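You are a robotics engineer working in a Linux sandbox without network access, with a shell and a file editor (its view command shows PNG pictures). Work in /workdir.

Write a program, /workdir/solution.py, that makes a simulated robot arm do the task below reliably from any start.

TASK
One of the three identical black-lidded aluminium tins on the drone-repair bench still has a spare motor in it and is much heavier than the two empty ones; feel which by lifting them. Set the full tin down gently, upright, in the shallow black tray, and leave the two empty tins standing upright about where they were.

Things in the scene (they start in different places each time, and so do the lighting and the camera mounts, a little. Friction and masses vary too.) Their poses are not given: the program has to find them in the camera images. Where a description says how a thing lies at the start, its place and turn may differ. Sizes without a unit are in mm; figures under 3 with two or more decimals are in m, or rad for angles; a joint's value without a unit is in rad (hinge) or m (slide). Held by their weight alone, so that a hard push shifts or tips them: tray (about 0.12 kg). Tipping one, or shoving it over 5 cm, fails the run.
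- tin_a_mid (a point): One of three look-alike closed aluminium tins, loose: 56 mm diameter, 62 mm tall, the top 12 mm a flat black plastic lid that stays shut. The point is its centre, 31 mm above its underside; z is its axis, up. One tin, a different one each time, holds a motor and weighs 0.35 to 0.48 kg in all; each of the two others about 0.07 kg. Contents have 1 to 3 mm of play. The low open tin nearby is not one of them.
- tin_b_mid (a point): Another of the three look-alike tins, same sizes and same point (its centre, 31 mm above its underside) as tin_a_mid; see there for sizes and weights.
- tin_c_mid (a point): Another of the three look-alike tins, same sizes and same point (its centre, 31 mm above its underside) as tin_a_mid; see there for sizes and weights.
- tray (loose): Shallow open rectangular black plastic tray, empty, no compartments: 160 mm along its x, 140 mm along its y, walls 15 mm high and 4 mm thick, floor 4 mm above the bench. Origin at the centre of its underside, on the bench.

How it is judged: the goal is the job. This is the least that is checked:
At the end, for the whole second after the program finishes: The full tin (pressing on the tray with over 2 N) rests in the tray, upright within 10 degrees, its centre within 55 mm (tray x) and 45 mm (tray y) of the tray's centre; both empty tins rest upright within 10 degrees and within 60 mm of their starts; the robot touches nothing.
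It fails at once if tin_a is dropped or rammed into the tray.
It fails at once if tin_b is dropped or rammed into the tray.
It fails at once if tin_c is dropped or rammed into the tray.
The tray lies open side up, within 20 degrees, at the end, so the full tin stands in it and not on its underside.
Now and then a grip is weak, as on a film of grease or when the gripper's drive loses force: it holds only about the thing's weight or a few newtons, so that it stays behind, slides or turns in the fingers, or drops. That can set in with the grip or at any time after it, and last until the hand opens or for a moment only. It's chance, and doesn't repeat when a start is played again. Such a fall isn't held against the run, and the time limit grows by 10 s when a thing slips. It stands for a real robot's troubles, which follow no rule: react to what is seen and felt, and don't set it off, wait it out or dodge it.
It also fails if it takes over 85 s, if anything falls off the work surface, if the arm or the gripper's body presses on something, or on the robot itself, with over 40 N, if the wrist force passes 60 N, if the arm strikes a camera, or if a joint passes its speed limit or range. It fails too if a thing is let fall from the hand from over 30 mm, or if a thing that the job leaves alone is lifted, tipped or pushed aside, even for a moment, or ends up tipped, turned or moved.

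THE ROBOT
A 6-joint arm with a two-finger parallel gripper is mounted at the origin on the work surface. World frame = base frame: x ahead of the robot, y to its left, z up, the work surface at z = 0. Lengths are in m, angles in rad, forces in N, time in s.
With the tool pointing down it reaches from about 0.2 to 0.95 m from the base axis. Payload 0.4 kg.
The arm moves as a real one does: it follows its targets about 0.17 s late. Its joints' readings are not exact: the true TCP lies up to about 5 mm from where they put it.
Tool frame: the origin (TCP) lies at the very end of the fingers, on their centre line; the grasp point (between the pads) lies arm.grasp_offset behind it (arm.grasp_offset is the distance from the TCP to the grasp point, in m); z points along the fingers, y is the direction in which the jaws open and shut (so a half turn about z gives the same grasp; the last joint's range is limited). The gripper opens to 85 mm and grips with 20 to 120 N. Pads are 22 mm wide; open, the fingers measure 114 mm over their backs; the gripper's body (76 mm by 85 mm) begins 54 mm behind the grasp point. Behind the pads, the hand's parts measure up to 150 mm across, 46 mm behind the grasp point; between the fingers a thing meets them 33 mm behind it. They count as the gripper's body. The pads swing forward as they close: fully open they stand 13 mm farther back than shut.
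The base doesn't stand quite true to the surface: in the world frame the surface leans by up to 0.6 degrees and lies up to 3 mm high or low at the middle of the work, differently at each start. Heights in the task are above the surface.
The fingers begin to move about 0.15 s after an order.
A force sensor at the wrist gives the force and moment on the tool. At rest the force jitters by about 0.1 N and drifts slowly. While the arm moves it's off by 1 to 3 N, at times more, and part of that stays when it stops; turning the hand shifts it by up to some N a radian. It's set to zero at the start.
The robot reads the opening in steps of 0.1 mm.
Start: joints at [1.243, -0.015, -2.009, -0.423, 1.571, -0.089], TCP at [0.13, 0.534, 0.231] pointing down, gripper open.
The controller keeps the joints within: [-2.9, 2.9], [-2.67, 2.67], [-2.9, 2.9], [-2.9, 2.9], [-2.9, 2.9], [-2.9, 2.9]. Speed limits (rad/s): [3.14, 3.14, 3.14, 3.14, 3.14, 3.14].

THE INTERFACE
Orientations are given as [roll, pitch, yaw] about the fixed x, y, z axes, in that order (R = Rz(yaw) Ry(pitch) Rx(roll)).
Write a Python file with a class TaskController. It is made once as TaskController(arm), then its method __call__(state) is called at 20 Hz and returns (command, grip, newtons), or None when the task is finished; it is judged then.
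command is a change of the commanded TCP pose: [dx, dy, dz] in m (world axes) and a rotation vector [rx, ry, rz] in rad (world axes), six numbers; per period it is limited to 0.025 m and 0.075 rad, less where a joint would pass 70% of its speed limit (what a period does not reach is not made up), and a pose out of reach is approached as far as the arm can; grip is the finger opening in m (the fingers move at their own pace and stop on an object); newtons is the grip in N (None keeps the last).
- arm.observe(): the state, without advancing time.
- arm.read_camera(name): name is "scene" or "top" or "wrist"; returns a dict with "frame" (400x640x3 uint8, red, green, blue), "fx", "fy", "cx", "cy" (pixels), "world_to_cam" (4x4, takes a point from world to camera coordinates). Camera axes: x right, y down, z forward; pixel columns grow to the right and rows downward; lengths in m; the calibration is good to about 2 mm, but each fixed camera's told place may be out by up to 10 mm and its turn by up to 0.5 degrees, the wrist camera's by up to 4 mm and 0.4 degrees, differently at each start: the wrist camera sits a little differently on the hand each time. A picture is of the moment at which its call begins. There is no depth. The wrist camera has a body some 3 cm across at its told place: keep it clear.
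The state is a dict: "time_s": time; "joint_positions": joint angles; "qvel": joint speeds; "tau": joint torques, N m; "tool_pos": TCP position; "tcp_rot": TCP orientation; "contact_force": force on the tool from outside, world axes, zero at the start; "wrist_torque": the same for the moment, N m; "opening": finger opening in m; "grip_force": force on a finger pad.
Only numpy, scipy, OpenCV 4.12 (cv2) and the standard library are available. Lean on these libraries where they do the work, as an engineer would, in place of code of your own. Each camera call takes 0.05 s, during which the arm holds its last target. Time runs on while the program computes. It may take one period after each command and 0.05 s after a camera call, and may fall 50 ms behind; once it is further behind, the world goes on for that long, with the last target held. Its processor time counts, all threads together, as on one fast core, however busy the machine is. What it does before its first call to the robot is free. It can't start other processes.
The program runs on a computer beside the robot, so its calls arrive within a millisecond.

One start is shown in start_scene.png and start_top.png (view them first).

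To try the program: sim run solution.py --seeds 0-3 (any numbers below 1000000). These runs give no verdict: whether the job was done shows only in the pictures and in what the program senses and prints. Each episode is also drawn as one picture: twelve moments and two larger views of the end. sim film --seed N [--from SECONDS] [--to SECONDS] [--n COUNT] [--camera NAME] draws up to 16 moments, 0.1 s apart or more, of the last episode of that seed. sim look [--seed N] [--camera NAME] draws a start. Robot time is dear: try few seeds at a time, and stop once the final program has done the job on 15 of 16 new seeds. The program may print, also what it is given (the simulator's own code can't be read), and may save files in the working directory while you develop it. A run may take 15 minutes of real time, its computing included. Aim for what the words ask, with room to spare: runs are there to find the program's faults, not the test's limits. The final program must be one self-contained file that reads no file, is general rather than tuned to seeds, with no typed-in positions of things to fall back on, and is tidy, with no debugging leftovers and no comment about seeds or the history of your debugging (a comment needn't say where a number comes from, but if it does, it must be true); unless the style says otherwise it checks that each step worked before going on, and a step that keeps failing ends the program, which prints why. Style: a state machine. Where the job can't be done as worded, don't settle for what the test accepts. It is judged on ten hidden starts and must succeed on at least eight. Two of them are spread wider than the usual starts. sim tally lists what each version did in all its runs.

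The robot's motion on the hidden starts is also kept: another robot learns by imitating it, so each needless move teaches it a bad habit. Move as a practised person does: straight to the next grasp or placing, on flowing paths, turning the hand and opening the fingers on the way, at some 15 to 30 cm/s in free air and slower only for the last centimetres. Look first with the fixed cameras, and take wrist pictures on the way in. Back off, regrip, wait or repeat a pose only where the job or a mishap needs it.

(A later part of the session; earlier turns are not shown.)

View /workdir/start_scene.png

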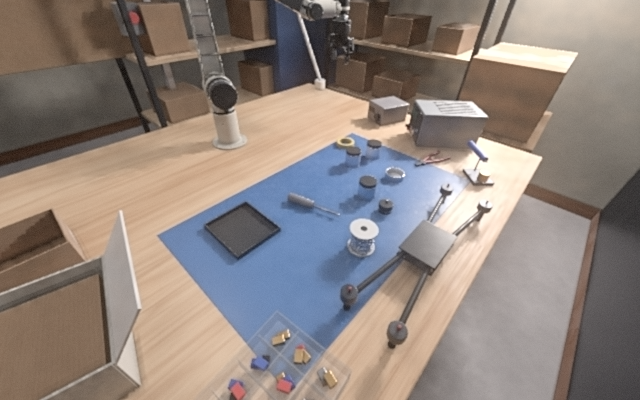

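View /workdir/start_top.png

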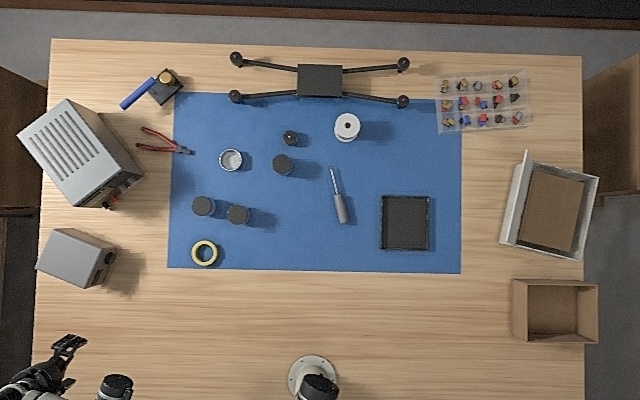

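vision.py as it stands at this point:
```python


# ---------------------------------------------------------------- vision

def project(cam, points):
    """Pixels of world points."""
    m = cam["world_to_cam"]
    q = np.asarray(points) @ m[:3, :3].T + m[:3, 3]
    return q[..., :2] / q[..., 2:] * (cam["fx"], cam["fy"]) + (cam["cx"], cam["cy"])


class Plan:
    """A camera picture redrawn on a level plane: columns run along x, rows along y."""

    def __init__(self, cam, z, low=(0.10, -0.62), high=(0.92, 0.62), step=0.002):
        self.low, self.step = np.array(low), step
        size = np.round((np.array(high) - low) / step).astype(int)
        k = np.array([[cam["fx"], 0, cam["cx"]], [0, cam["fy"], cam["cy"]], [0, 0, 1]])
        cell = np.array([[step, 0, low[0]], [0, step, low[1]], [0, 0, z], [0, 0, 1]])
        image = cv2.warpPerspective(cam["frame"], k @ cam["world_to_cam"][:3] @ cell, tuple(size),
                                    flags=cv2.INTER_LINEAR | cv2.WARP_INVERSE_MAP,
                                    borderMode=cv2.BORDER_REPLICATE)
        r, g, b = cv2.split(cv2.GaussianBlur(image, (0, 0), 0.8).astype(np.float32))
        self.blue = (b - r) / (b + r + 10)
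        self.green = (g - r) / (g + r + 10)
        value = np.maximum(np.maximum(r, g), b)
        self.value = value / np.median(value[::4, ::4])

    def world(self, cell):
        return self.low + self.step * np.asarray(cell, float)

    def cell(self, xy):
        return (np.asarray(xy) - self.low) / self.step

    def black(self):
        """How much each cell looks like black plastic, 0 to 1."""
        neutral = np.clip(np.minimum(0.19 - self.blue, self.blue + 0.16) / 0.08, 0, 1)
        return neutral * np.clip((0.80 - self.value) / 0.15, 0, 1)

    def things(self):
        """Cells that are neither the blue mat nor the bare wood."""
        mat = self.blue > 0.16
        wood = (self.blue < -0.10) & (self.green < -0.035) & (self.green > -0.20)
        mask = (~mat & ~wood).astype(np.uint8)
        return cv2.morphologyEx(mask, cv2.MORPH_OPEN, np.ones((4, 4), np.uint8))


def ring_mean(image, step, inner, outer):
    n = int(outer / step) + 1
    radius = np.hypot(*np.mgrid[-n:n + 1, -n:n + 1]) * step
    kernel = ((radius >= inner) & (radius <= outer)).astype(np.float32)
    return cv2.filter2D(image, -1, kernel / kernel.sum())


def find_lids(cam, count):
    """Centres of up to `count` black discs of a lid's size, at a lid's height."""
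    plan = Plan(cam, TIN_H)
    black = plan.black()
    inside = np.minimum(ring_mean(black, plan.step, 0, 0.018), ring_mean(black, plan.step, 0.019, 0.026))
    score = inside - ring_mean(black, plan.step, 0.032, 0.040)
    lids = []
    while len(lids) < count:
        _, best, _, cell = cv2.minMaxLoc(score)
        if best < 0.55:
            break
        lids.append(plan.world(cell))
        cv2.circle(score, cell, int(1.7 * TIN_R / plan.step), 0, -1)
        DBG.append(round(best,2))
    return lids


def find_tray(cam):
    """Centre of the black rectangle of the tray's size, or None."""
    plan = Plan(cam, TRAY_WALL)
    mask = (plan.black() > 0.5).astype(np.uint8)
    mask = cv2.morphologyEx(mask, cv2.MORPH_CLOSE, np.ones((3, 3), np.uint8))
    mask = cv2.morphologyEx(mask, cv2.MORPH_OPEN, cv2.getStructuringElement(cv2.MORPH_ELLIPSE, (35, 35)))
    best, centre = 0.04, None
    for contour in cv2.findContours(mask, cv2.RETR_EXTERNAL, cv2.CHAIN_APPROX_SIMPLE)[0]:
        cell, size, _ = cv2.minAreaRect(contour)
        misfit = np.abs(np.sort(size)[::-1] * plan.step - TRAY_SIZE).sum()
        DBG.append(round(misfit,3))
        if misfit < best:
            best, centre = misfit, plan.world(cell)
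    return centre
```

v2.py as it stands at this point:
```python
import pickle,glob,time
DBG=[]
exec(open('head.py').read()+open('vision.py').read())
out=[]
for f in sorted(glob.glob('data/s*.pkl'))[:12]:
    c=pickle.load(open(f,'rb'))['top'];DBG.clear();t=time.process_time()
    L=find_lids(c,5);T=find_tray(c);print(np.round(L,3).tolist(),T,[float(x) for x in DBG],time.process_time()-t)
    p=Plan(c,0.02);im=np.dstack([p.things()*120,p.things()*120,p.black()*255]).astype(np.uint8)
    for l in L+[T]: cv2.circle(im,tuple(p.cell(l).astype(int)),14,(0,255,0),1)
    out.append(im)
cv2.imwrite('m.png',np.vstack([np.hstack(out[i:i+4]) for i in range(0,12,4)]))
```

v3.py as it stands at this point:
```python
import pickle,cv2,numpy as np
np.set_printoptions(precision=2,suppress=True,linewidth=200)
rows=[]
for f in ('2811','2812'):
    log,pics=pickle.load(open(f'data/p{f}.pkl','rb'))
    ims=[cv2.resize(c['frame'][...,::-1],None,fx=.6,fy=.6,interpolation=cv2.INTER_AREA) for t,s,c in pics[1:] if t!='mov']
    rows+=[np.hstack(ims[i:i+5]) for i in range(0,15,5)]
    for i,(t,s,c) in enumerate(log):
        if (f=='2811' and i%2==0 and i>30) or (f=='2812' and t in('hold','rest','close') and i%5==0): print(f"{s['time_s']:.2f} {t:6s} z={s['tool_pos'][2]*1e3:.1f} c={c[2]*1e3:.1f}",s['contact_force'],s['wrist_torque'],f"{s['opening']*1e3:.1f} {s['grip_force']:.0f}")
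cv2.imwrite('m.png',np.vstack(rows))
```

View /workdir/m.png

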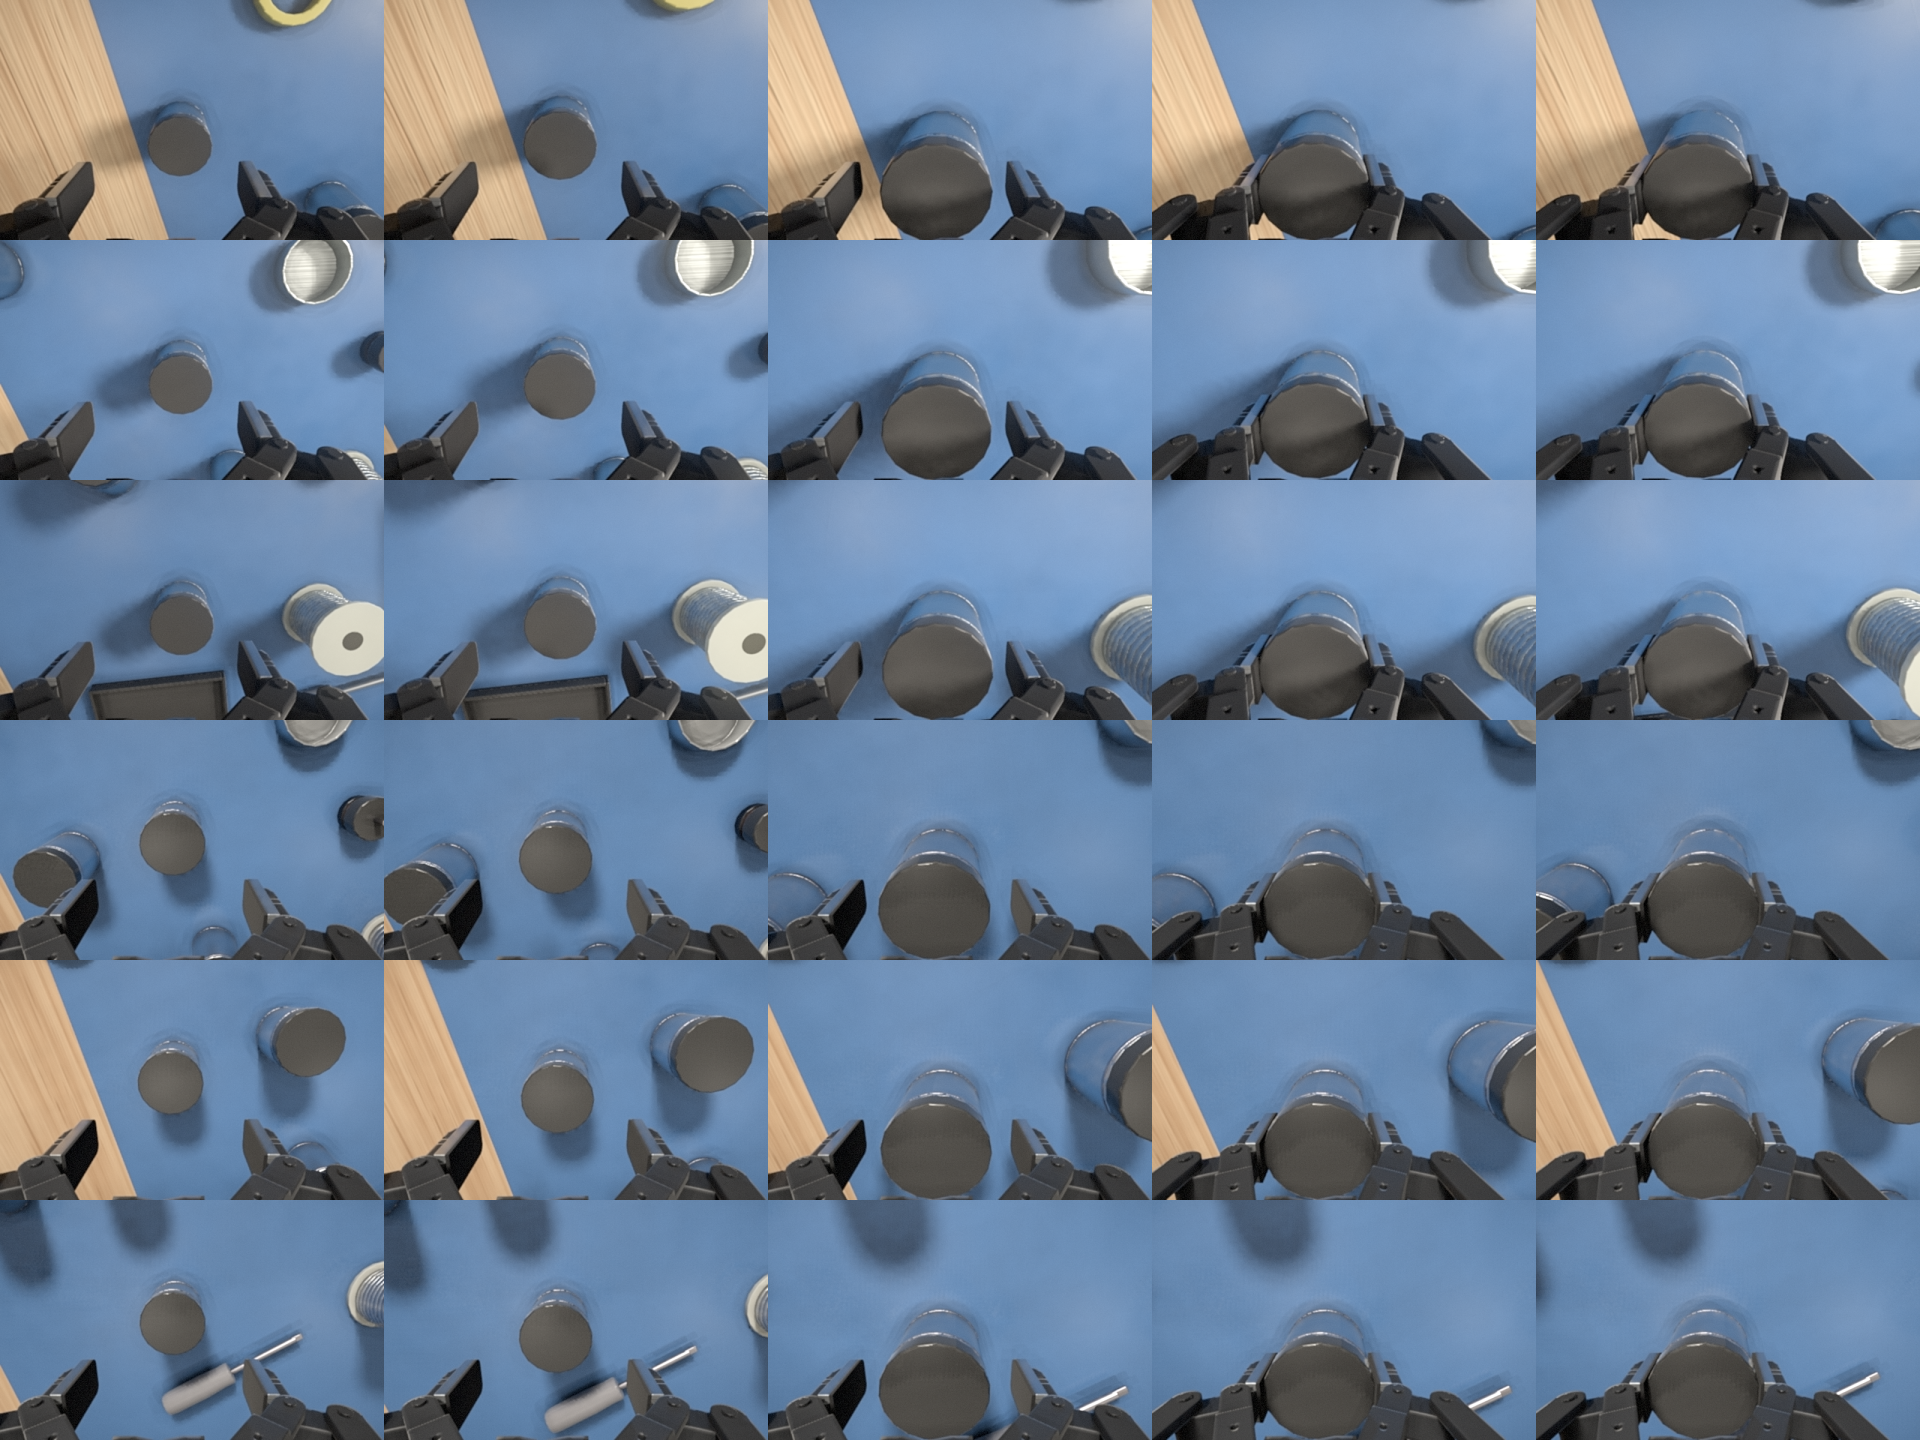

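```bash
cd /workdir; cat > vision.py <<'E'


# ---------------------------------------------------------------- vision

class Plan:
    """A camera picture redrawn on a level plane: columns run along x, rows along y."""

    def __init__(self, cam, z, low=(0.10, -0.62), high=(0.92, 0.62), step=0.002):
        self.low, self.step = np.array(low), step
        size = np.round((np.array(high) - low) / step).astype(int)
        k = np.array([[cam["fx"], 0, cam["cx"]], [0, cam["fy"], cam["cy"]], [0, 0, 1]])
        cell = np.array([[step, 0, low[0]], [0, step, low[1]], [0, 0, z], [0, 0, 1]])
        image = cv2.warpPerspective(cam["frame"], k @ cam["world_to_cam"][:3] @ cell, tuple(size),
                                    flags=cv2.INTER_LINEAR | cv2.WARP_INVERSE_MAP,
                                    borderMode=cv2.BORDER_REPLICATE)
        r, g, b = cv2.split(cv2.GaussianBlur(image, (0, 0), 0.8).astype(np.float32))
        self.blue = (b - r) / (b + r + 10)
        self.green = (g - r) / (g + r + 10)
        self.value = np.maximum(np.maximum(r, g), b)
        self.usual = float(np.percentile(cam["frame"][::8, ::8].max(axis=2), 70))

    def world(self, cell):
        return self.low + self.step * np.asarray(cell, float)

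    def cell(self, xy):
        return (np.asarray(xy) - self.low) / self.step

    def black(self):
        """How much each cell looks like black plastic, 0 to 1."""
        neutral = np.clip(np.minimum(0.22 - self.blue, self.blue + 0.18) / 0.08, 0, 1)
        return neutral * np.clip((0.85 - self.value / self.usual) / 0.15, 0, 1)

    def things(self):
        """Cells that are neither the blue mat nor the bare wood."""
        mat = self.blue > 0.17
        wood = (self.blue < -0.10) & (self.green < -0.035) & (self.green > -0.20)
        return (~mat & ~wood).astype(np.uint8)

    def lid_score(self):
        """For each cell, how well a smooth black disc with a lid's outline is centred there."""
        log = np.log(self.value + 20)
        gx, gy = (cv2.Sobel(log, -1, *order, scale=1 / 8) for order in ((1, 0), (0, 1)))
        power = gx * gx + gy * gy + 0.015 ** 2
        n = int(TIN_R / self.step) + 4
        v, u = np.mgrid[-n:n + 1, -n:n + 1].astype(np.float32)
        radius, angle = np.hypot(u, v), np.arctan2(v, u)
        rim = np.exp(-0.5 * (radius - TIN_R / self.step) ** 2)
        disc = (radius < 0.8 * TIN_R / self.step).astype(np.float32)
        rim, disc = rim / rim.sum(), disc / disc.sum()
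        outline = (cv2.filter2D((gx * gx - gy * gy) / power, -1, rim * np.cos(2 * angle))
                   + cv2.filter2D(2 * gx * gy / power, -1, rim * np.sin(2 * angle)))
        smooth = 1 - (gx * gx + gy * gy) / (power + 0.03 ** 2)
        return outline * cv2.filter2D(self.black() * smooth, -1, disc) ** 2

    def lids(self, count):
        """Centres of the best `count` lids, or of as many as are seen."""
        score, found = self.lid_score(), []
        while len(found) < count:
            _, best, _, cell = cv2.minMaxLoc(score)
            DBG.append(round(best,2))
            if best < 0.0:
                break
            found.append(self.world(cell))
            cv2.circle(score, cell, int(1.7 * TIN_R / self.step), 0, -1)
        return found


def find_tray(cam):
    """Centre and corners of the black rectangle of the tray's size, or None."""
    plan = Plan(cam, TRAY_WALL)
    mask = (plan.black() > 0.5).astype(np.uint8)
    mask = cv2.morphologyEx(mask, cv2.MORPH_CLOSE, np.ones((3, 3), np.uint8))
    mask = cv2.morphologyEx(mask, cv2.MORPH_OPEN, cv2.getStructuringElement(cv2.MORPH_ELLIPSE, (35, 35)))
    best, corners = 0.04, None
    for contour in cv2.findContours(mask, cv2.RETR_EXTERNAL, cv2.CHAIN_APPROX_SIMPLE)[0]:
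        box = cv2.minAreaRect(contour)
        misfit = np.abs(np.sort(box[1])[::-1] * plan.step - TRAY_SIZE).sum()
        DBG.append(round(misfit,3))
        if misfit < best:
            best, corners = misfit, plan.world(cv2.boxPoints(box))
    return corners


def lid_depth(cam, tcp, rot):
    """How far the lid between the fingers lies behind the TCP, from the lid's edge nearest the camera."""
    depths = np.arange(0.050, -0.012, -0.0005)
    angles = np.linspace(-0.7, 0.7, 29)
    local = np.stack(np.broadcast_arrays(TIN_R * np.cos(angles), TIN_R * np.sin(angles), -depths[:, None]), -1)
    m = cam["world_to_cam"]
    q = (local @ rot.T + tcp) @ m[:3, :3].T + m[:3, 3]
    pixels = (q[..., :2] / q[..., 2:] * (cam["fx"], cam["fy"]) + (cam["cx"], cam["cy"])).astype(np.float32)
    strip = cv2.remap(cam["frame"], pixels, None, cv2.INTER_LINEAR)
    return depths,strip
E
cat > v2.py <<'E'
import pickle,glob,time
DBG=[]
exec(open('head.py').read()+open('vision.py').read())
for f in sorted(glob.glob('data/s*.pkl'))[:12]:
    c=pickle.load(open(f,'rb'))['top'];DBG.clear();t=time.process_time()
    L=Plan(c,TIN_H).lids(5);T=find_tray(c);print(np.round(L,3).tolist(),[float(x) for x in DBG],round(time.process_time()-t,3))
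S=[]
for f in ('2811','2812'):
    log,pics=pickle.load(open(f'data/p{f}.pkl','rb'))
    for t,s,c in pics[1:]:
        p=s['tool_pos'];DBG.clear()
        if t in('mov','hover','mid','open'):
            t0=time.process_time();L=Plan(c,TIN_H,p[:2]-.07,p[:2]+.07,.001).lids(2);print(t,L[0],DBG,round(time.process_time()-t0,3))
        if t in ('open','closed','lifted'):
            d,st=lid_depth(c,p,Rotation.from_euler('xyz',s['tcp_rot']).as_matrix());S.append(st[...,::-1])
cv2.imwrite('m.png',cv2.resize(np.hstack(S),None,fx=3,fy=4))
E
python3 v2.py
```

View /workdir/m.png

```text
[[0.354, 0.292], [0.502, 0.154], [0.526, 0.008], [0.508, -0.112], [0.864, -0.022]] [0.61, 0.57, 0.53, 0.25, 0.2, 0.076, 0.004] 0.075
[[0.526, -0.006], [0.518, 0.152], [0.402, 0.146], [0.54, -0.294], [0.844, -0.044]] [0.55, 0.5, 0.45, 0.18, 0.17, 0.07, 0.007] 0.053
[[0.584, 0.232], [0.476, -0.02], [0.562, 0.132], [0.854, -0.034], [0.56, -0.118]] [0.49, 0.42, 0.41, 0.18, 0.18, 0.08, 0.007] 0.05
[[0.384, 0.218], [0.546, 0.176], [0.524, 0.074], [0.848, -0.036], [0.404, -0.278]] [0.65, 0.6, 0.55, 0.2, 0.19, 0.066, 0.005] 0.05
[[0.65, 0.222], [0.474, 0.094], [0.622, 0.046], [0.602, -0.292], [0.614, -0.348]] [0.51, 0.48, 0.48, 0.24, 0.22, 0.062, 0.011] 0.05
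[[0.464, 0.034], [0.54, 0.194], [0.562, 0.01], [0.568, -0.226], [0.834, -0.038]] [0.54, 0.52, 0.49, 0.18, 0.18, 0.078, 0.006] 0.05
[[0.456, 0.166], [0.538, 0.034], [0.638, 0.08], [0.606, -0.322], [0.496, -0.382]] [0.6, 0.58, 0.53, 0.19, 0.19, 0.056, 0.011] 0.05
[[0.528, -0.01], [0.422, 0.13], [0.598, 0.11], [0.84, -0.038], [0.54, -0.19]] [0.55, 0.55, 0.53, 0.22, 0.2, 0.068, 0.004] 0.05
[[0.464, 0.282], [0.488, 0.058], [0.662, -0.036], [0.452, -0.206], [0.54, -0.272]] [0.63, 0.57, 0.48, 0.18, 0.18, 0.068, 0.004] 0.05
[[0.434, 0.224], [0.452, 0.054], [0.582, 0.19], [0.852, 0.038], [0.684, -0.21]] [0.56, 0.51, 0.43, 0.21, 0.19, 0.078, 0.006] 0.051
[[0.588, -0.038], [0.596, 0.12], [0.536, 0.188], [0.838, 0.036], [0.598, -0.17]] [0.52, 0.51, 0.47, 0.19, 0.17, 0.074, 0.007] 0.052
[[0.328, 0.3], [0.44, -0.058], [0.514, 0.05], [0.462, -0.32], [0.828, -0.034]] [0.54, 0.52, 0.47, 0.22, 0.2, 0.082, 0.004] 0.051
mov [0.35816621 0.28363264] [0.83, 0.04] 0.005
hover [0.35892102 0.28406222] [0.83, 0.04] 0.005
mid [0.35857046 0.28397184] [0.8, 0.01] 0.005
open [0.36018282 0.28496124] [0.42, 0.06] 0.005
mov [0.50821625 0.14734102] [0.8, 0.02] 0.005
hover [0.50808202 0.14679847] [0.81, 0.02] 0.005
mid [0.50819798 0.14673278] [0.79, 0.01] 0.005
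open [0.5092731  0.14893628] [0.47, 0.08] 0.005
mov [ 0.53396371 -0.00158822] [0.81, 0.01] 0.005
hover [ 0.5341517 -0.0022247] [0.83, 0.01] 0.005
mid [ 0.53455558 -0.00249391] [0.81, 0.17] 0.005
open [ 5.35205788e-01 -3.50598965e-04] [0.51, 0.09] 0.005
mov [0.5169205  0.16447929] [0.76, 0.02] 0.005
hover [0.51670816 0.16437525] [0.76, 0.02] 0.005
mid [0.51744676 0.16415375] [0.78, 0.03] 0.005
open [0.51870869 0.16703103] [0.68, 0.14] 0.005
mov [0.39983513 0.15928464] [0.74, 0.04] 0.005
hover [0.40005092 0.15918075] [0.73, 0.03] 0.005
mid [0.4000208  0.16015281] [0.74, 0.04] 0.005
open [0.40109116 0.1620117 ] [0.61, 0.13] 0.005
mov [0.52514725 0.00527522] [0.77, 0.03] 0.005
hover [0.52497689 0.00476598] [0.78, 0.03] 0.005
mid [0.52565884 0.0052406 ] [0.78, 0.02] 0.005
open [0.52719613 0.0074598 ] [0.61, 0.14] 0.005
```

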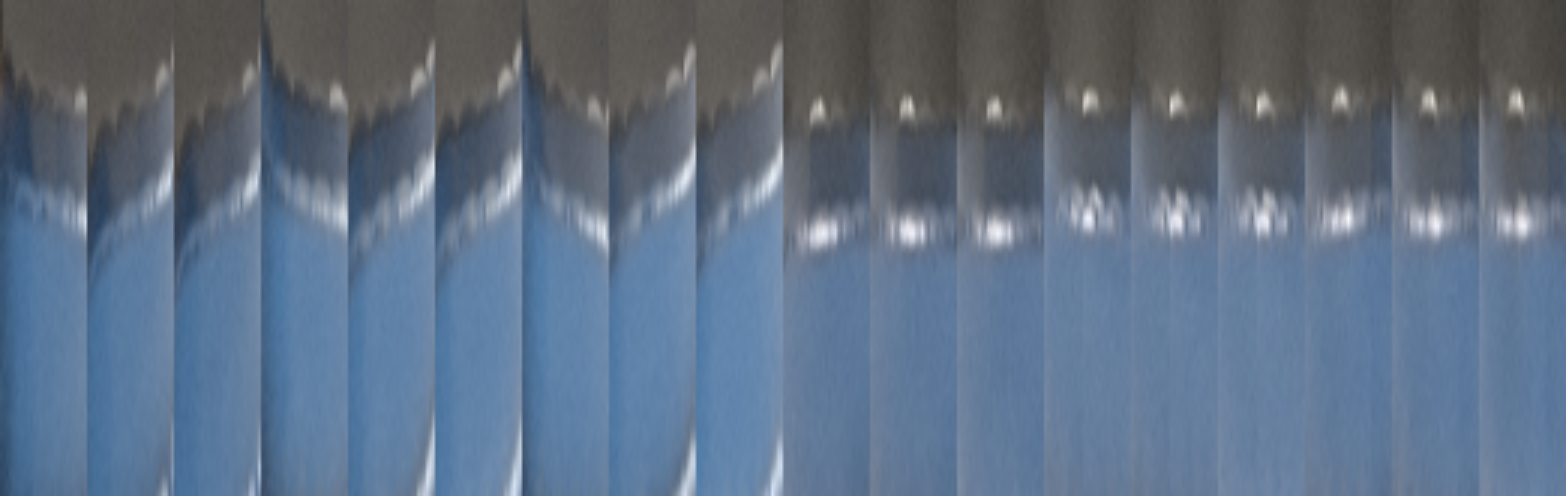

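```bash
cd /workdir; python3 - <<'E'
s=open('vision.py').read()
s=s.replace("            DBG.append(round(best,2))\n            if best < 0.0:","            if best < 0.3:").replace("        DBG.append(round(misfit,3))\n","")
s=s.replace('"""Centre and corners of the black','"""Corners of the black')
s=s[:s.index("def lid_depth")]+'''def lid_depth(cam, state):
    """How far behind the TCP the top of the held lid lies, from its edge nearest the wrist camera."""
    depths = np.arange(0.060, -0.010, -0.0005)
    angles = np.linspace(-0.35, 0.35, 25)
    local = np.stack(np.broadcast_arrays(TIN_R * np.cos(angles), TIN_R * np.sin(angles), -depths[:, None]), -1)
    points = Rotation.from_euler("xyz", state["tcp_rot"]).apply(local.reshape(-1, 3)) + state["tool_pos"]
    seen = (points @ cam["world_to_cam"][:3, :3].T + cam["world_to_cam"][:3, 3]).reshape(local.shape)
    pixels = seen[..., :2] / seen[..., 2:] * (cam["fx"], cam["fy"]) + (cam["cx"], cam["cy"])
    strip = cv2.remap(cam["frame"], pixels.astype(np.float32), None, cv2.INTER_LINEAR).astype(np.float32)
    strip = cv2.GaussianBlur(strip, (0, 0), 1.0)
    change = (np.abs(strip[6:] - strip[:-6]).sum(axis=2) / (strip[:-6].sum(axis=2) + 60)).mean(axis=1)
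    edges = np.flatnonzero(change > 0.075)
    return depths[edges[0] + 5] if len(edges) else depths[-1]


class Bench:
    """What stands on the bench and about how high, in the top camera's coordinates."""

    def __init__(self, cam, tins, tray):
        self.plan = plan = Plan(cam, TIN_H / 2)
        mask = plan.things()
        eye = np.linalg.inv(cam["world_to_cam"])[:3, 3]
        for tin in tins:
            lid = eye[:2] + (tin - eye[:2]) * (eye[2] - TIN_H / 2) / (eye[2] - TIN_H)
            cv2.circle(mask, np.round(plan.cell(lid)).astype(int), int(0.033 / plan.step), 0, -1)
        outline = np.round(plan.cell(tray)).astype(np.int32)
        cv2.fillConvexPoly(mask, outline, 0)
        cv2.polylines(mask, [outline], True, 0, 8)
        mask = cv2.morphologyEx(mask, cv2.MORPH_OPEN, cv2.getStructuringElement(cv2.MORPH_ELLIPSE, (7, 7)))
        # An unknown thing is taken to be as tall as it is wide.
        width = 2 * plan.step * cv2.distanceTransform(mask, cv2.DIST_L2, 5)
        count, labels = cv2.connectedComponents(mask)
        tallest = np.zeros(count)
        np.maximum.at(tallest, labels[mask > 0], width[mask > 0])
        rows, columns = np.nonzero(mask[::2, ::2])
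        self.points = plan.world(2 * np.c_[columns, rows])
        self.heights = np.minimum(tallest, 0.12)[labels[2 * rows, 2 * columns]]

    def obstacles(self, tins):
        """Points (x, y) and heights of the clutter and of the given tins."""
        angles = np.linspace(0, 2 * np.pi, 32, endpoint=False)
        rim = TIN_R * np.c_[np.cos(angles), np.sin(angles)]
        return (np.vstack([self.points] + [tin + rim for tin in tins]),
                np.r_[self.heights, np.full(len(rim) * len(tins), TIN_H)])

    def height_along(self, start, end, half_width, tins):
        """Height of the tallest thing within `half_width` of a straight path."""
        points, heights = self.obstacles(tins)
        way = end - start
        along = np.clip((points - start) @ way / (way @ way + 1e-9), 0, 1)
        near = np.linalg.norm(points - start - along[:, None] * way, axis=1) < half_width
        return heights[near].max(initial=0.0)

    def finger_room(self, centre, yaws, tins):
        """For each yaw, the gap between the open fingers and the nearest thing."""
        points, heights = self.obstacles(tins)
        near = np.linalg.norm(points - centre, axis=1) < 0.13
        offset, cos, sin = points[near] - centre, np.cos(yaws)[:, None], np.sin(yaws)[:, None]
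        sideways = np.abs(offset[:, 0] * cos + offset[:, 1] * sin) - 0.014
        outwards = np.abs(offset[:, 1] * cos - offset[:, 0] * sin) - np.where(heights[near] > 0.045, 0.068, 0.057)
        gap = np.hypot(np.maximum(sideways, 0), np.maximum(outwards, 0)) + np.minimum(np.maximum(sideways, outwards), 0)
        return gap.min(axis=1, initial=1.0)
'''
open('vision.py','w').write(s)
E
cat > head.py <<'E'
"""Find the full tin by lifting the tins in turn, and stand it in the tray.

The top camera finds tins, tray and clutter; the wrist camera corrects the aim on the way in
and watches the tin in the fingers; the wrist's force sensor weighs it and feels it land.
"""
from dataclasses import dataclass

import cv2
import numpy as np
from scipy.spatial.transform import Rotation

cv2.setNumThreads(1)

TIN_R, TIN_H = 0.028, 0.062
TRAY_SIZE, TRAY_WALL, TRAY_FLOOR = (0.160, 0.140), 0.015, 0.004

HOME = np.array([0.130, 0.534, 0.231])  # the TCP's commanded place at the start
PERIOD, LAG = 0.05, 0.2
OPEN, SHUT, GRIP_FORCE = 0.085, 0.040, 30.0
SPEED, TURN_SPEED, TOUCH_SPEED = 0.26, 1.1, 0.012

GRASP_Z = 0.022      # TCP height at which the pads hold the upper part of a standing tin
HOVER_Z = 0.100      # least TCP height of the empty hand between tins
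WEIGH_LIFT = 0.016
CARRY_LIFT = 0.050   # least height of the carried tin's underside
CLEARANCE = 0.022

EMPTY_BELOW, FULL_ABOVE = 1.5, 2.7  # N; an empty tin weighs 0.7, the full one 3.4 or more
MAX_TRIES = 4
TIME_LIMIT = 80.0
E
cat > ctrl.py <<'E'


# ---------------------------------------------------------------- motion

class Motion:
    """The commanded (x, y, z, yaw) as a sum of smooth strokes, which may overlap."""

    def __init__(self, pose):
        self.pose = np.array(pose, float)
        self.goal = self.pose.copy()
        self.strokes = []

    def add(self, change, start, duration, ramp=0.35):
        """Add a stroke and return the time at which it ends."""
        self.strokes.append((np.array(change, float), start, duration, min(ramp, duration / 2)))
        self.goal = self.goal + change
        return start + duration

    def across(self, xy, start, yaw=None, least=0.5):
        change = np.r_[xy - self.goal[:2], 0, 0 if yaw is None else yaw - self.goal[3]]
        cruise = max(np.linalg.norm(change[:2]) / SPEED, abs(change[3]) / TURN_SPEED)
        return self.add(change, start, max(cruise + 0.35, least))

    def vertical(self, z, start, speed=0.2, least=0.45):
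        change = z - self.goal[2]
        return self.add([0, 0, change, 0], start, max(abs(change) / speed + 0.3, least), 0.3)

    def hold(self, z=None):
        """Drop all strokes; with `z`, also put the commanded height there at once."""
        self.strokes, self.goal = [], self.pose.copy()
        if z is not None:
            self.goal[2] = z

    def brake(self, now):
        """Come smoothly to a stop."""
        velocity = (self.at(now) - self.at(now - PERIOD)) / PERIOD
        self.hold()
        self.goal += velocity * 0.15
        self.strokes = [(velocity * 0.3, now - 0.3 - PERIOD, 0.6, 0.3)]

    def at(self, time):
        pose = self.goal.copy()
        for change, start, duration, ramp in self.strokes:
            t = np.clip(time - start, 0, duration)
            done = self.ramped(t, ramp) - self.ramped(t - (duration - ramp), ramp)
            pose -= change * (1 - done / (duration - ramp))
        return pose

    @staticmethod
    def ramped(t, ramp):
        """Distance covered by a speed that rises from 0 to 1 along half a cosine wave."""
        if t >= ramp:
            return t - ramp / 2
        return 0.0 if t <= 0 else (t - ramp / np.pi * np.sin(np.pi * t / ramp)) / 2

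    def step(self, time):
        """The command that leads to the pose due at `time`."""
        change = self.at(time) - self.pose
        change[:3] *= min(1, 0.0249 / (np.linalg.norm(change[:3]) + 1e-9))
        change[3] = np.clip(change[3], -0.074, 0.074)
        self.pose += change
        return np.r_[change[:3], 0, 0, change[3]]


# ---------------------------------------------------------------- task

@dataclass(eq=False)
class Tin:
    xy: np.ndarray          # in the top camera's coordinates
    weight: float = None    # as felt, None until weighed
    tries: int = 0


class GiveUp(Exception):
    """A step has failed for good."""


class TaskController:
    """State machine. Each `begin_x` sets a step going and returns the state that watches over it.

    look > approach > descend > grip > weigh > set_down > release > approach ...  (empty tin)
                                       weigh > carry > set_down > release > withdraw  (full tin)
    A tin that slides is set down and gripped anew; one that falls is searched for.
    """

    def __init__(self, arm):
        self.arm = arm
        self.state = self.look
        self.motion = None
        self.opening = OPEN
        self.forces = []            # (time, vertical force)
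        self.shift = np.zeros(2)    # from the top camera's coordinates to the arm's
        self.looks = 0
        self.rounds = 1

    def __call__(self, sensed):
        self.sensed, self.now = sensed, sensed["time_s"]
        self.tcp = np.asarray(sensed["tool_pos"])
        self.forces.append((self.now, sensed["contact_force"][2]))
        if self.motion is None:
            self.motion = Motion([*HOME, sensed["tcp_rot"][2]])
        try:
            if self.now > TIME_LIMIT:
                raise GiveUp("out of time")
            self.state = self.state()
        except GiveUp as reason:
            print(f"Stopped at {self.now:.1f} s: {reason}.")
            return None
        if self.state is None:
            return None
        return self.motion.step(self.now + PERIOD), self.opening, GRIP_FORCE

    # ---- helpers

    def force(self, span, ago=0.0):
        """Median vertical force over `span` seconds, ending `ago` seconds back."""
        end = self.now - ago + 1e-6
        recent = [f for t, f in self.forces[-60:] if end - span <= t <= end]
        return float(np.median(recent)) if recent else self.forces[-1][1]

    def others(self):
        return [tin.xy for tin in self.tins if tin is not self.tin]

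    def holding(self):
        return abs(self.sensed["opening"] - 2 * TIN_R) < 0.007

    def slide(self):
        """How far the tin has slid down in the fingers since it was gripped."""
        return max(self.gripped_depth - lid_depth(self.arm.read_camera("wrist"), self.sensed), 0.0)

    def count_try(self, trouble):
        self.tin.tries += 1
        print(f"{self.now:.1f} s: {trouble}.")
        if self.tin.tries >= MAX_TRIES:
            raise GiveUp(f"{trouble}, and this tin has now failed {MAX_TRIES} times")

    def in_tray(self, xy, margin):
        """Whether a point (top camera's coordinates) lies at least `margin` inside the tray's outline."""
        return cv2.pointPolygonTest(self.tray.astype(np.float32), tuple(map(float, xy)), True) >= margin

    def see_lid(self, around, reach, z=TIN_H):
        """The place (arm's coordinates) of this tin's lid in a new wrist picture, or None."""
        size = reach + 0.035
        plan = Plan(self.arm.read_camera("wrist"), z, around - size, around + size, max(0.001, size / 100))
        for lid in plan.lids(3):
            if all(np.linalg.norm(lid - self.shift - other) > 0.04 for other in self.others()):
                return lid
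        return None

    def choose_yaw(self):
        """The least turn of the hand that leaves the fingers room, within the last joint's range."""
        yaws = self.motion.goal[3] + np.radians(np.arange(-180, 181, 5))
        for x, y in (self.tin.xy, self.tray.mean(axis=0)):
            yaws = yaws[np.abs(yaws - np.arctan2(y, x)) < 2.6]
        room = self.bench.finger_room(self.tin.xy, yaws, self.others())
        return yaws[np.argmax(np.minimum(room, 0.02) - 0.004 * np.abs(yaws - self.motion.goal[3]))]

    # ---- states

    def look(self):
        cam = self.arm.read_camera("top")
        lids, self.tray = Plan(cam, TIN_H).lids(3), find_tray(cam)
        if len(lids) < 3 or self.tray is None:
            self.looks += 1
            if self.looks >= 10:
                raise GiveUp(f"the top camera shows {len(lids)} tins and {'no' if self.tray is None else 'the'} tray")
            return self.look
        self.tins = [Tin(lid) for lid in lids]
        self.bench = Bench(cam, lids, self.tray)
        self.now = self.arm.observe()["time_s"]
        return self.begin_next_tin()

    def begin_next_tin(self):
        if all(tin.weight is not None for tin in self.tins):
            if self.rounds >= 2:
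                raise GiveUp("no tin feels heavy")
            self.rounds += 1
            for tin in self.tins:
                tin.weight = None
        here = self.motion.goal[:2] - self.shift
        self.tin = min((tin for tin in self.tins if tin.weight is None),
                       key=lambda tin: np.linalg.norm(tin.xy - here))
        return self.begin_approach()

    def begin_approach(self):
        move = self.motion
        tallest = self.bench.height_along(move.goal[:2] - self.shift, self.tin.xy, 0.085, self.others())
        hover = max(HOVER_Z, tallest + CLEARANCE)
        self.opening = OPEN
        if move.goal[2] < hover:
            start = max(move.vertical(hover, self.now) - 0.25, self.now)
            self.until = move.across(self.tin.xy + self.shift, start, self.choose_yaw())
        else:
            self.until = move.across(self.tin.xy + self.shift, self.now, self.choose_yaw())
            move.vertical(hover, self.now, least=self.until + 0.2 - self.now)
        return self.approach

    def approach(self):
        """Fly to the tin and aim with the wrist camera as the hand comes in."""
        if self.now < self.until - 0.15:
            return self.approach
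        lid = self.see_lid(self.motion.goal[:2], 0.04)
        if lid is None:
            if self.now < self.until + 0.6:
                return self.approach
            self.count_try("the tin is not where it was expected")
            return self.begin_search()
        if self.tin.tries == 0:
            self.shift = lid - self.tin.xy
        self.tin.xy = lid - self.shift
        aside = np.linalg.norm(lid - self.motion.goal[:2])
        self.motion.across(lid, self.now, least=0.4)
        return self.begin_descend(wait=max(aside - 0.02, 0) / SPEED)

    def begin_descend(self, wait=0.0):
        self.until = self.motion.vertical(GRASP_Z, self.now + wait, speed=0.15)
        self.level = self.force(0.3)
        return self.descend

    def descend(self):
        if self.force(0.0) - self.level > 8:
            self.count_try("the fingers met something on the way down")
            self.motion.hold(self.tcp[2])
            return self.begin_search()
        if self.now < self.until:
            return self.descend
        self.opening, self.until, self.unloaded = SHUT, self.now + 1.5, None
        return self.grip

    def grip(self):
        """Close the fingers; until they touch, the force sensor shows its level without a load."""
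        if self.sensed["opening"] > 0.070 or self.unloaded is None:
            self.unloaded = self.force(0.2)
        if self.sensed["opening"] > 0.047 and self.now < self.until:
            if not (self.holding() and self.sensed["grip_force"] > 0.5 * GRIP_FORCE):
                return self.grip
        if not self.holding():
            self.count_try("the fingers did not close on the tin")
            return self.begin_search()
        self.gripped_depth = lid_depth(self.arm.read_camera("wrist"), self.sensed)
        self.bench_z = self.motion.goal[2]
        self.motion.vertical(self.bench_z + WEIGH_LIFT, self.now, least=0.35)
        self.lifted_at = None
        return self.weigh

    def weigh(self):
        """Feel the lifted tin's weight, for longer if in doubt, and see that it has come along."""
        if self.lifted_at is None:
            if self.tcp[2] > self.bench_z + 0.006:
                self.lifted_at = self.now
            return self.weigh
        held_for = self.now - self.lifted_at
        weight = self.unloaded - self.force(min(held_for, 0.5))
        if held_for < (0.8 if EMPTY_BELOW < weight < FULL_ABOVE else 0.24):
            return self.weigh
        slide = self.slide()
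        if not self.holding():
            self.count_try("the tin fell from the fingers")
            return self.begin_search()
        if slide > 0.005:
            self.count_try("the tin slid in the fingers")
            if slide > WEIGH_LIFT - 0.004:
                return self.begin_release(self.begin_regrip)
            return self.begin_set_down(self.bench_z + slide, 0.003, weight, self.begin_regrip)
        self.tin.weight = weight
        print(f"{self.now:.1f} s: the tin at {np.round(self.tin.xy + self.shift, 3)} weighs {weight:.1f} N.")
        if weight > (EMPTY_BELOW + FULL_ABOVE) / 2:
            return self.begin_carry()
        return self.begin_set_down(self.bench_z, 0.0, weight, self.begin_next_tin)

    def begin_regrip(self):
        """Aim again at the tin between the open fingers."""
        lid = self.see_lid(self.motion.goal[:2], 0.02)
        if lid is None or np.linalg.norm(lid - self.motion.goal[:2]) > 0.008:
            return self.begin_search()
        return self.begin_descend()

    def begin_carry(self):
        move, centre = self.motion, self.tray.mean(axis=0)
        tallest = self.bench.height_along(self.tin.xy, centre, 0.055, self.others())
        self.carry_z = self.bench_z + max(CARRY_LIFT, tallest + CLEARANCE)
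        risen = move.vertical(self.carry_z, self.now)
        close = self.bench.height_along(self.tin.xy, self.tin.xy, 0.11, self.others()) > 0.03
        self.until = move.across(centre + self.shift, risen - 0.25 if close else self.now + 0.1)
        self.slid, self.next_look = 0.0, self.now + 0.7
        return self.carry

    def carry(self):
        """Take the tin to the tray, watching that it stays in the fingers."""
        if not self.holding():
            return self.begin_fall()
        arriving = self.now >= self.until - 0.3
        if arriving or self.next_look <= self.now < self.until - 0.6:
            self.next_look = self.now + 0.7
            slide = self.slide()
            if slide > self.slid + 0.004:
                print(f"{self.now:.1f} s: the tin has slid {slide * 1000:.0f} mm in the fingers.")
                self.motion.vertical(self.carry_z + slide, self.now)
                self.slid = slide
        if not arriving:
            return self.carry
        self.tin.xy = self.tray.mean(axis=0)
        return self.begin_set_down(self.bench_z + TRAY_FLOOR + self.slid, 0.008, self.tin.weight, self.begin_withdraw)

    def begin_fall(self):
        self.count_try("the tin fell from the fingers")
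        self.tin.xy = self.tcp[:2] - self.shift
        self.motion.brake(self.now)
        return self.begin_search()

    def begin_set_down(self, z, doubt, weight, then):
        """Lower the tin to `doubt` above the height `z` at which it should land, and then by feel."""
        drop = self.motion.goal[2] - z - doubt
        end = self.now
        if drop > 0:
            end = self.motion.vertical(z + doubt, self.now, speed=0.1, least=0.5)
        feel = max(self.motion.goal[2] - z, 0) + doubt + 0.002
        self.until = self.motion.add([0, 0, -feel, 0], max(end - 0.15, self.now), feel / TOUCH_SPEED + 0.15, 0.15) + LAG
        self.level, self.rise = self.unloaded - weight, max(0.8 * weight, 1.5)
        self.landing_z, self.then = z + doubt + 0.004, then
        return self.set_down

    def set_down(self):
        if not self.holding():
            return self.begin_fall()
        rise = self.force(0.0) - self.level
        if rise > self.rise + (0 if self.tcp[2] < self.landing_z else 3):
            self.motion.hold(self.tcp[2])
            return self.begin_release(self.then)
        if self.now < self.until:
            return self.set_down
        if self.then == self.begin_withdraw and rise < 0.5 * self.rise:
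            self.count_try("the tin has not touched the tray")
            return self.begin_set_down(self.motion.goal[2] - 0.002, 0.002, self.tin.weight, self.then)
        return self.begin_release(self.then)

    def begin_release(self, then):
        self.opening, self.then, self.until = OPEN, then, self.now + 2.0
        return self.release

    def release(self):
        if self.sensed["opening"] > 0.066:
            return self.then()
        if self.now > self.until:
            raise GiveUp("the fingers do not open")
        return self.release

    def begin_withdraw(self):
        self.until = self.motion.vertical(HOVER_Z + 0.02, self.now) + LAG
        return self.withdraw

    def withdraw(self):
        """Rise clear of the tin and see that it stands in the tray."""
        if self.now < self.until:
            return self.withdraw
        lid = self.see_lid(self.motion.goal[:2], 0.04, TIN_H + TRAY_FLOOR)
        if lid is not None and self.in_tray(lid - self.shift, 0.035):
            print(f"{self.now:.1f} s: the full tin stands in the tray.")
            return None
        raise GiveUp("not seen in tray")

    def begin_search(self):
        self.opening = OPEN
        self.until = self.motion.vertical(0.17, self.now) + 2 * LAG
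        return self.search

    def search(self):
        if self.now < self.until:
            return self.search
        lid = self.see_lid(self.tin.xy + self.shift, 0.13)
        if lid is None:
            self.arm.read_camera("top");self.arm.read_camera("scene")
            raise GiveUp("lost")
        self.tin.xy = lid - self.shift
        return self.begin_approach()
E
cat > log.py <<'E'


import pickle as _p, os as _os, time as _t
_Base = TaskController
class _Arm:
    def __init__(s,a): s.a=a; s.pics=[]; s.grasp_offset=a.grasp_offset
    def observe(s): return s.a.observe()
    def read_camera(s,n):
        c=s.a.read_camera(n); s.pics.append((n,s.o.state.__name__,s.o.sensed,c)); return c
class TaskController(_Base):
    def __init__(s,arm):
        a=_Arm(arm); a.o=s; super().__init__(a); s.log=[]
    def __call__(s,st):
        name=s.state.__name__; t=_t.process_time()
        r=super().__call__(st)
        s.log.append((name,st,s.motion.pose.copy(),_t.process_time()-t))
        if r is None:
            s.state=s.look
            s.arm.read_camera('scene')
            k=f'r{int(_t.time())%100000}_{_os.getpid()}'
            _p.dump((s.log,s.arm.pics),open(f'/workdir/data/{k}.pkl','wb')); print(k)
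        return r
E
cat > mk.sh <<'E'
cat head.py vision.py ctrl.py > solution.py; cat solution.py log.py > dev.py
E
sh mk.sh; sim run dev.py --seeds 0-3
```

```text
seed 0: ran (14.8 s)
  peaks (forces smoothed over 0.04 s; joint_speed as a share of its limit): {'wrist_N': 6.53, 'joint_speed': 0.22}
  printed:
    3.7 s: the tin at [0.376 0.216] weighs 1.0 N.
    7.8 s: the tin at [0.536 0.175] weighs 4.5 N.
    13.4 s: the full tin stands in the tray.
    r15507_5889
seed 1: ran (13.2 s)
  peaks (forces smoothed over 0.04 s; joint_speed as a share of its limit): {'wrist_N': 13.24, 'joint_speed': 0.21}
  printed:
    3.4 s: the tin at [0.358 0.285] weighs 0.5 N.
    7.6 s: the tin at [0.508 0.147] weighs 4.4 N.
    11.8 s: the full tin stands in the tray.
    r15510_5887
seed 2: ran (10.75 s)
  peaks (forces smoothed over 0.04 s; joint_speed as a share of its limit): {'wrist_N': 5.6, 'joint_speed': 0.17}
  printed:
    4.2 s: the tin at [0.573 0.23 ] weighs 4.1 N.
    9.3 s: the full tin stands in the tray.
    r15504_5888
seed 3: ran (14.6 s)
  peaks (forces smoothed over 0.04 s; joint_speed as a share of its limit): {'wrist_N': 5.36, 'joint_speed': 0.22}
  printed:
    4.0 s: the tin at [0.4  0.16] weighs 0.6 N.
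    7.8 s: the tin at [0.516 0.165] weighs 3.8 N.
    13.2 s: the full tin stands in the tray.
    r15510_5890
seed 0 drawn, picture: /workdir/pics/film_18_0.png
seed 1 drawn, picture: /workdir/pics/film_18_1.png
seed 2 drawn, picture: /workdir/pics/film_18_2.png
seed 3 drawn, picture: /workdir/pics/film_18_3.png
4 run
```

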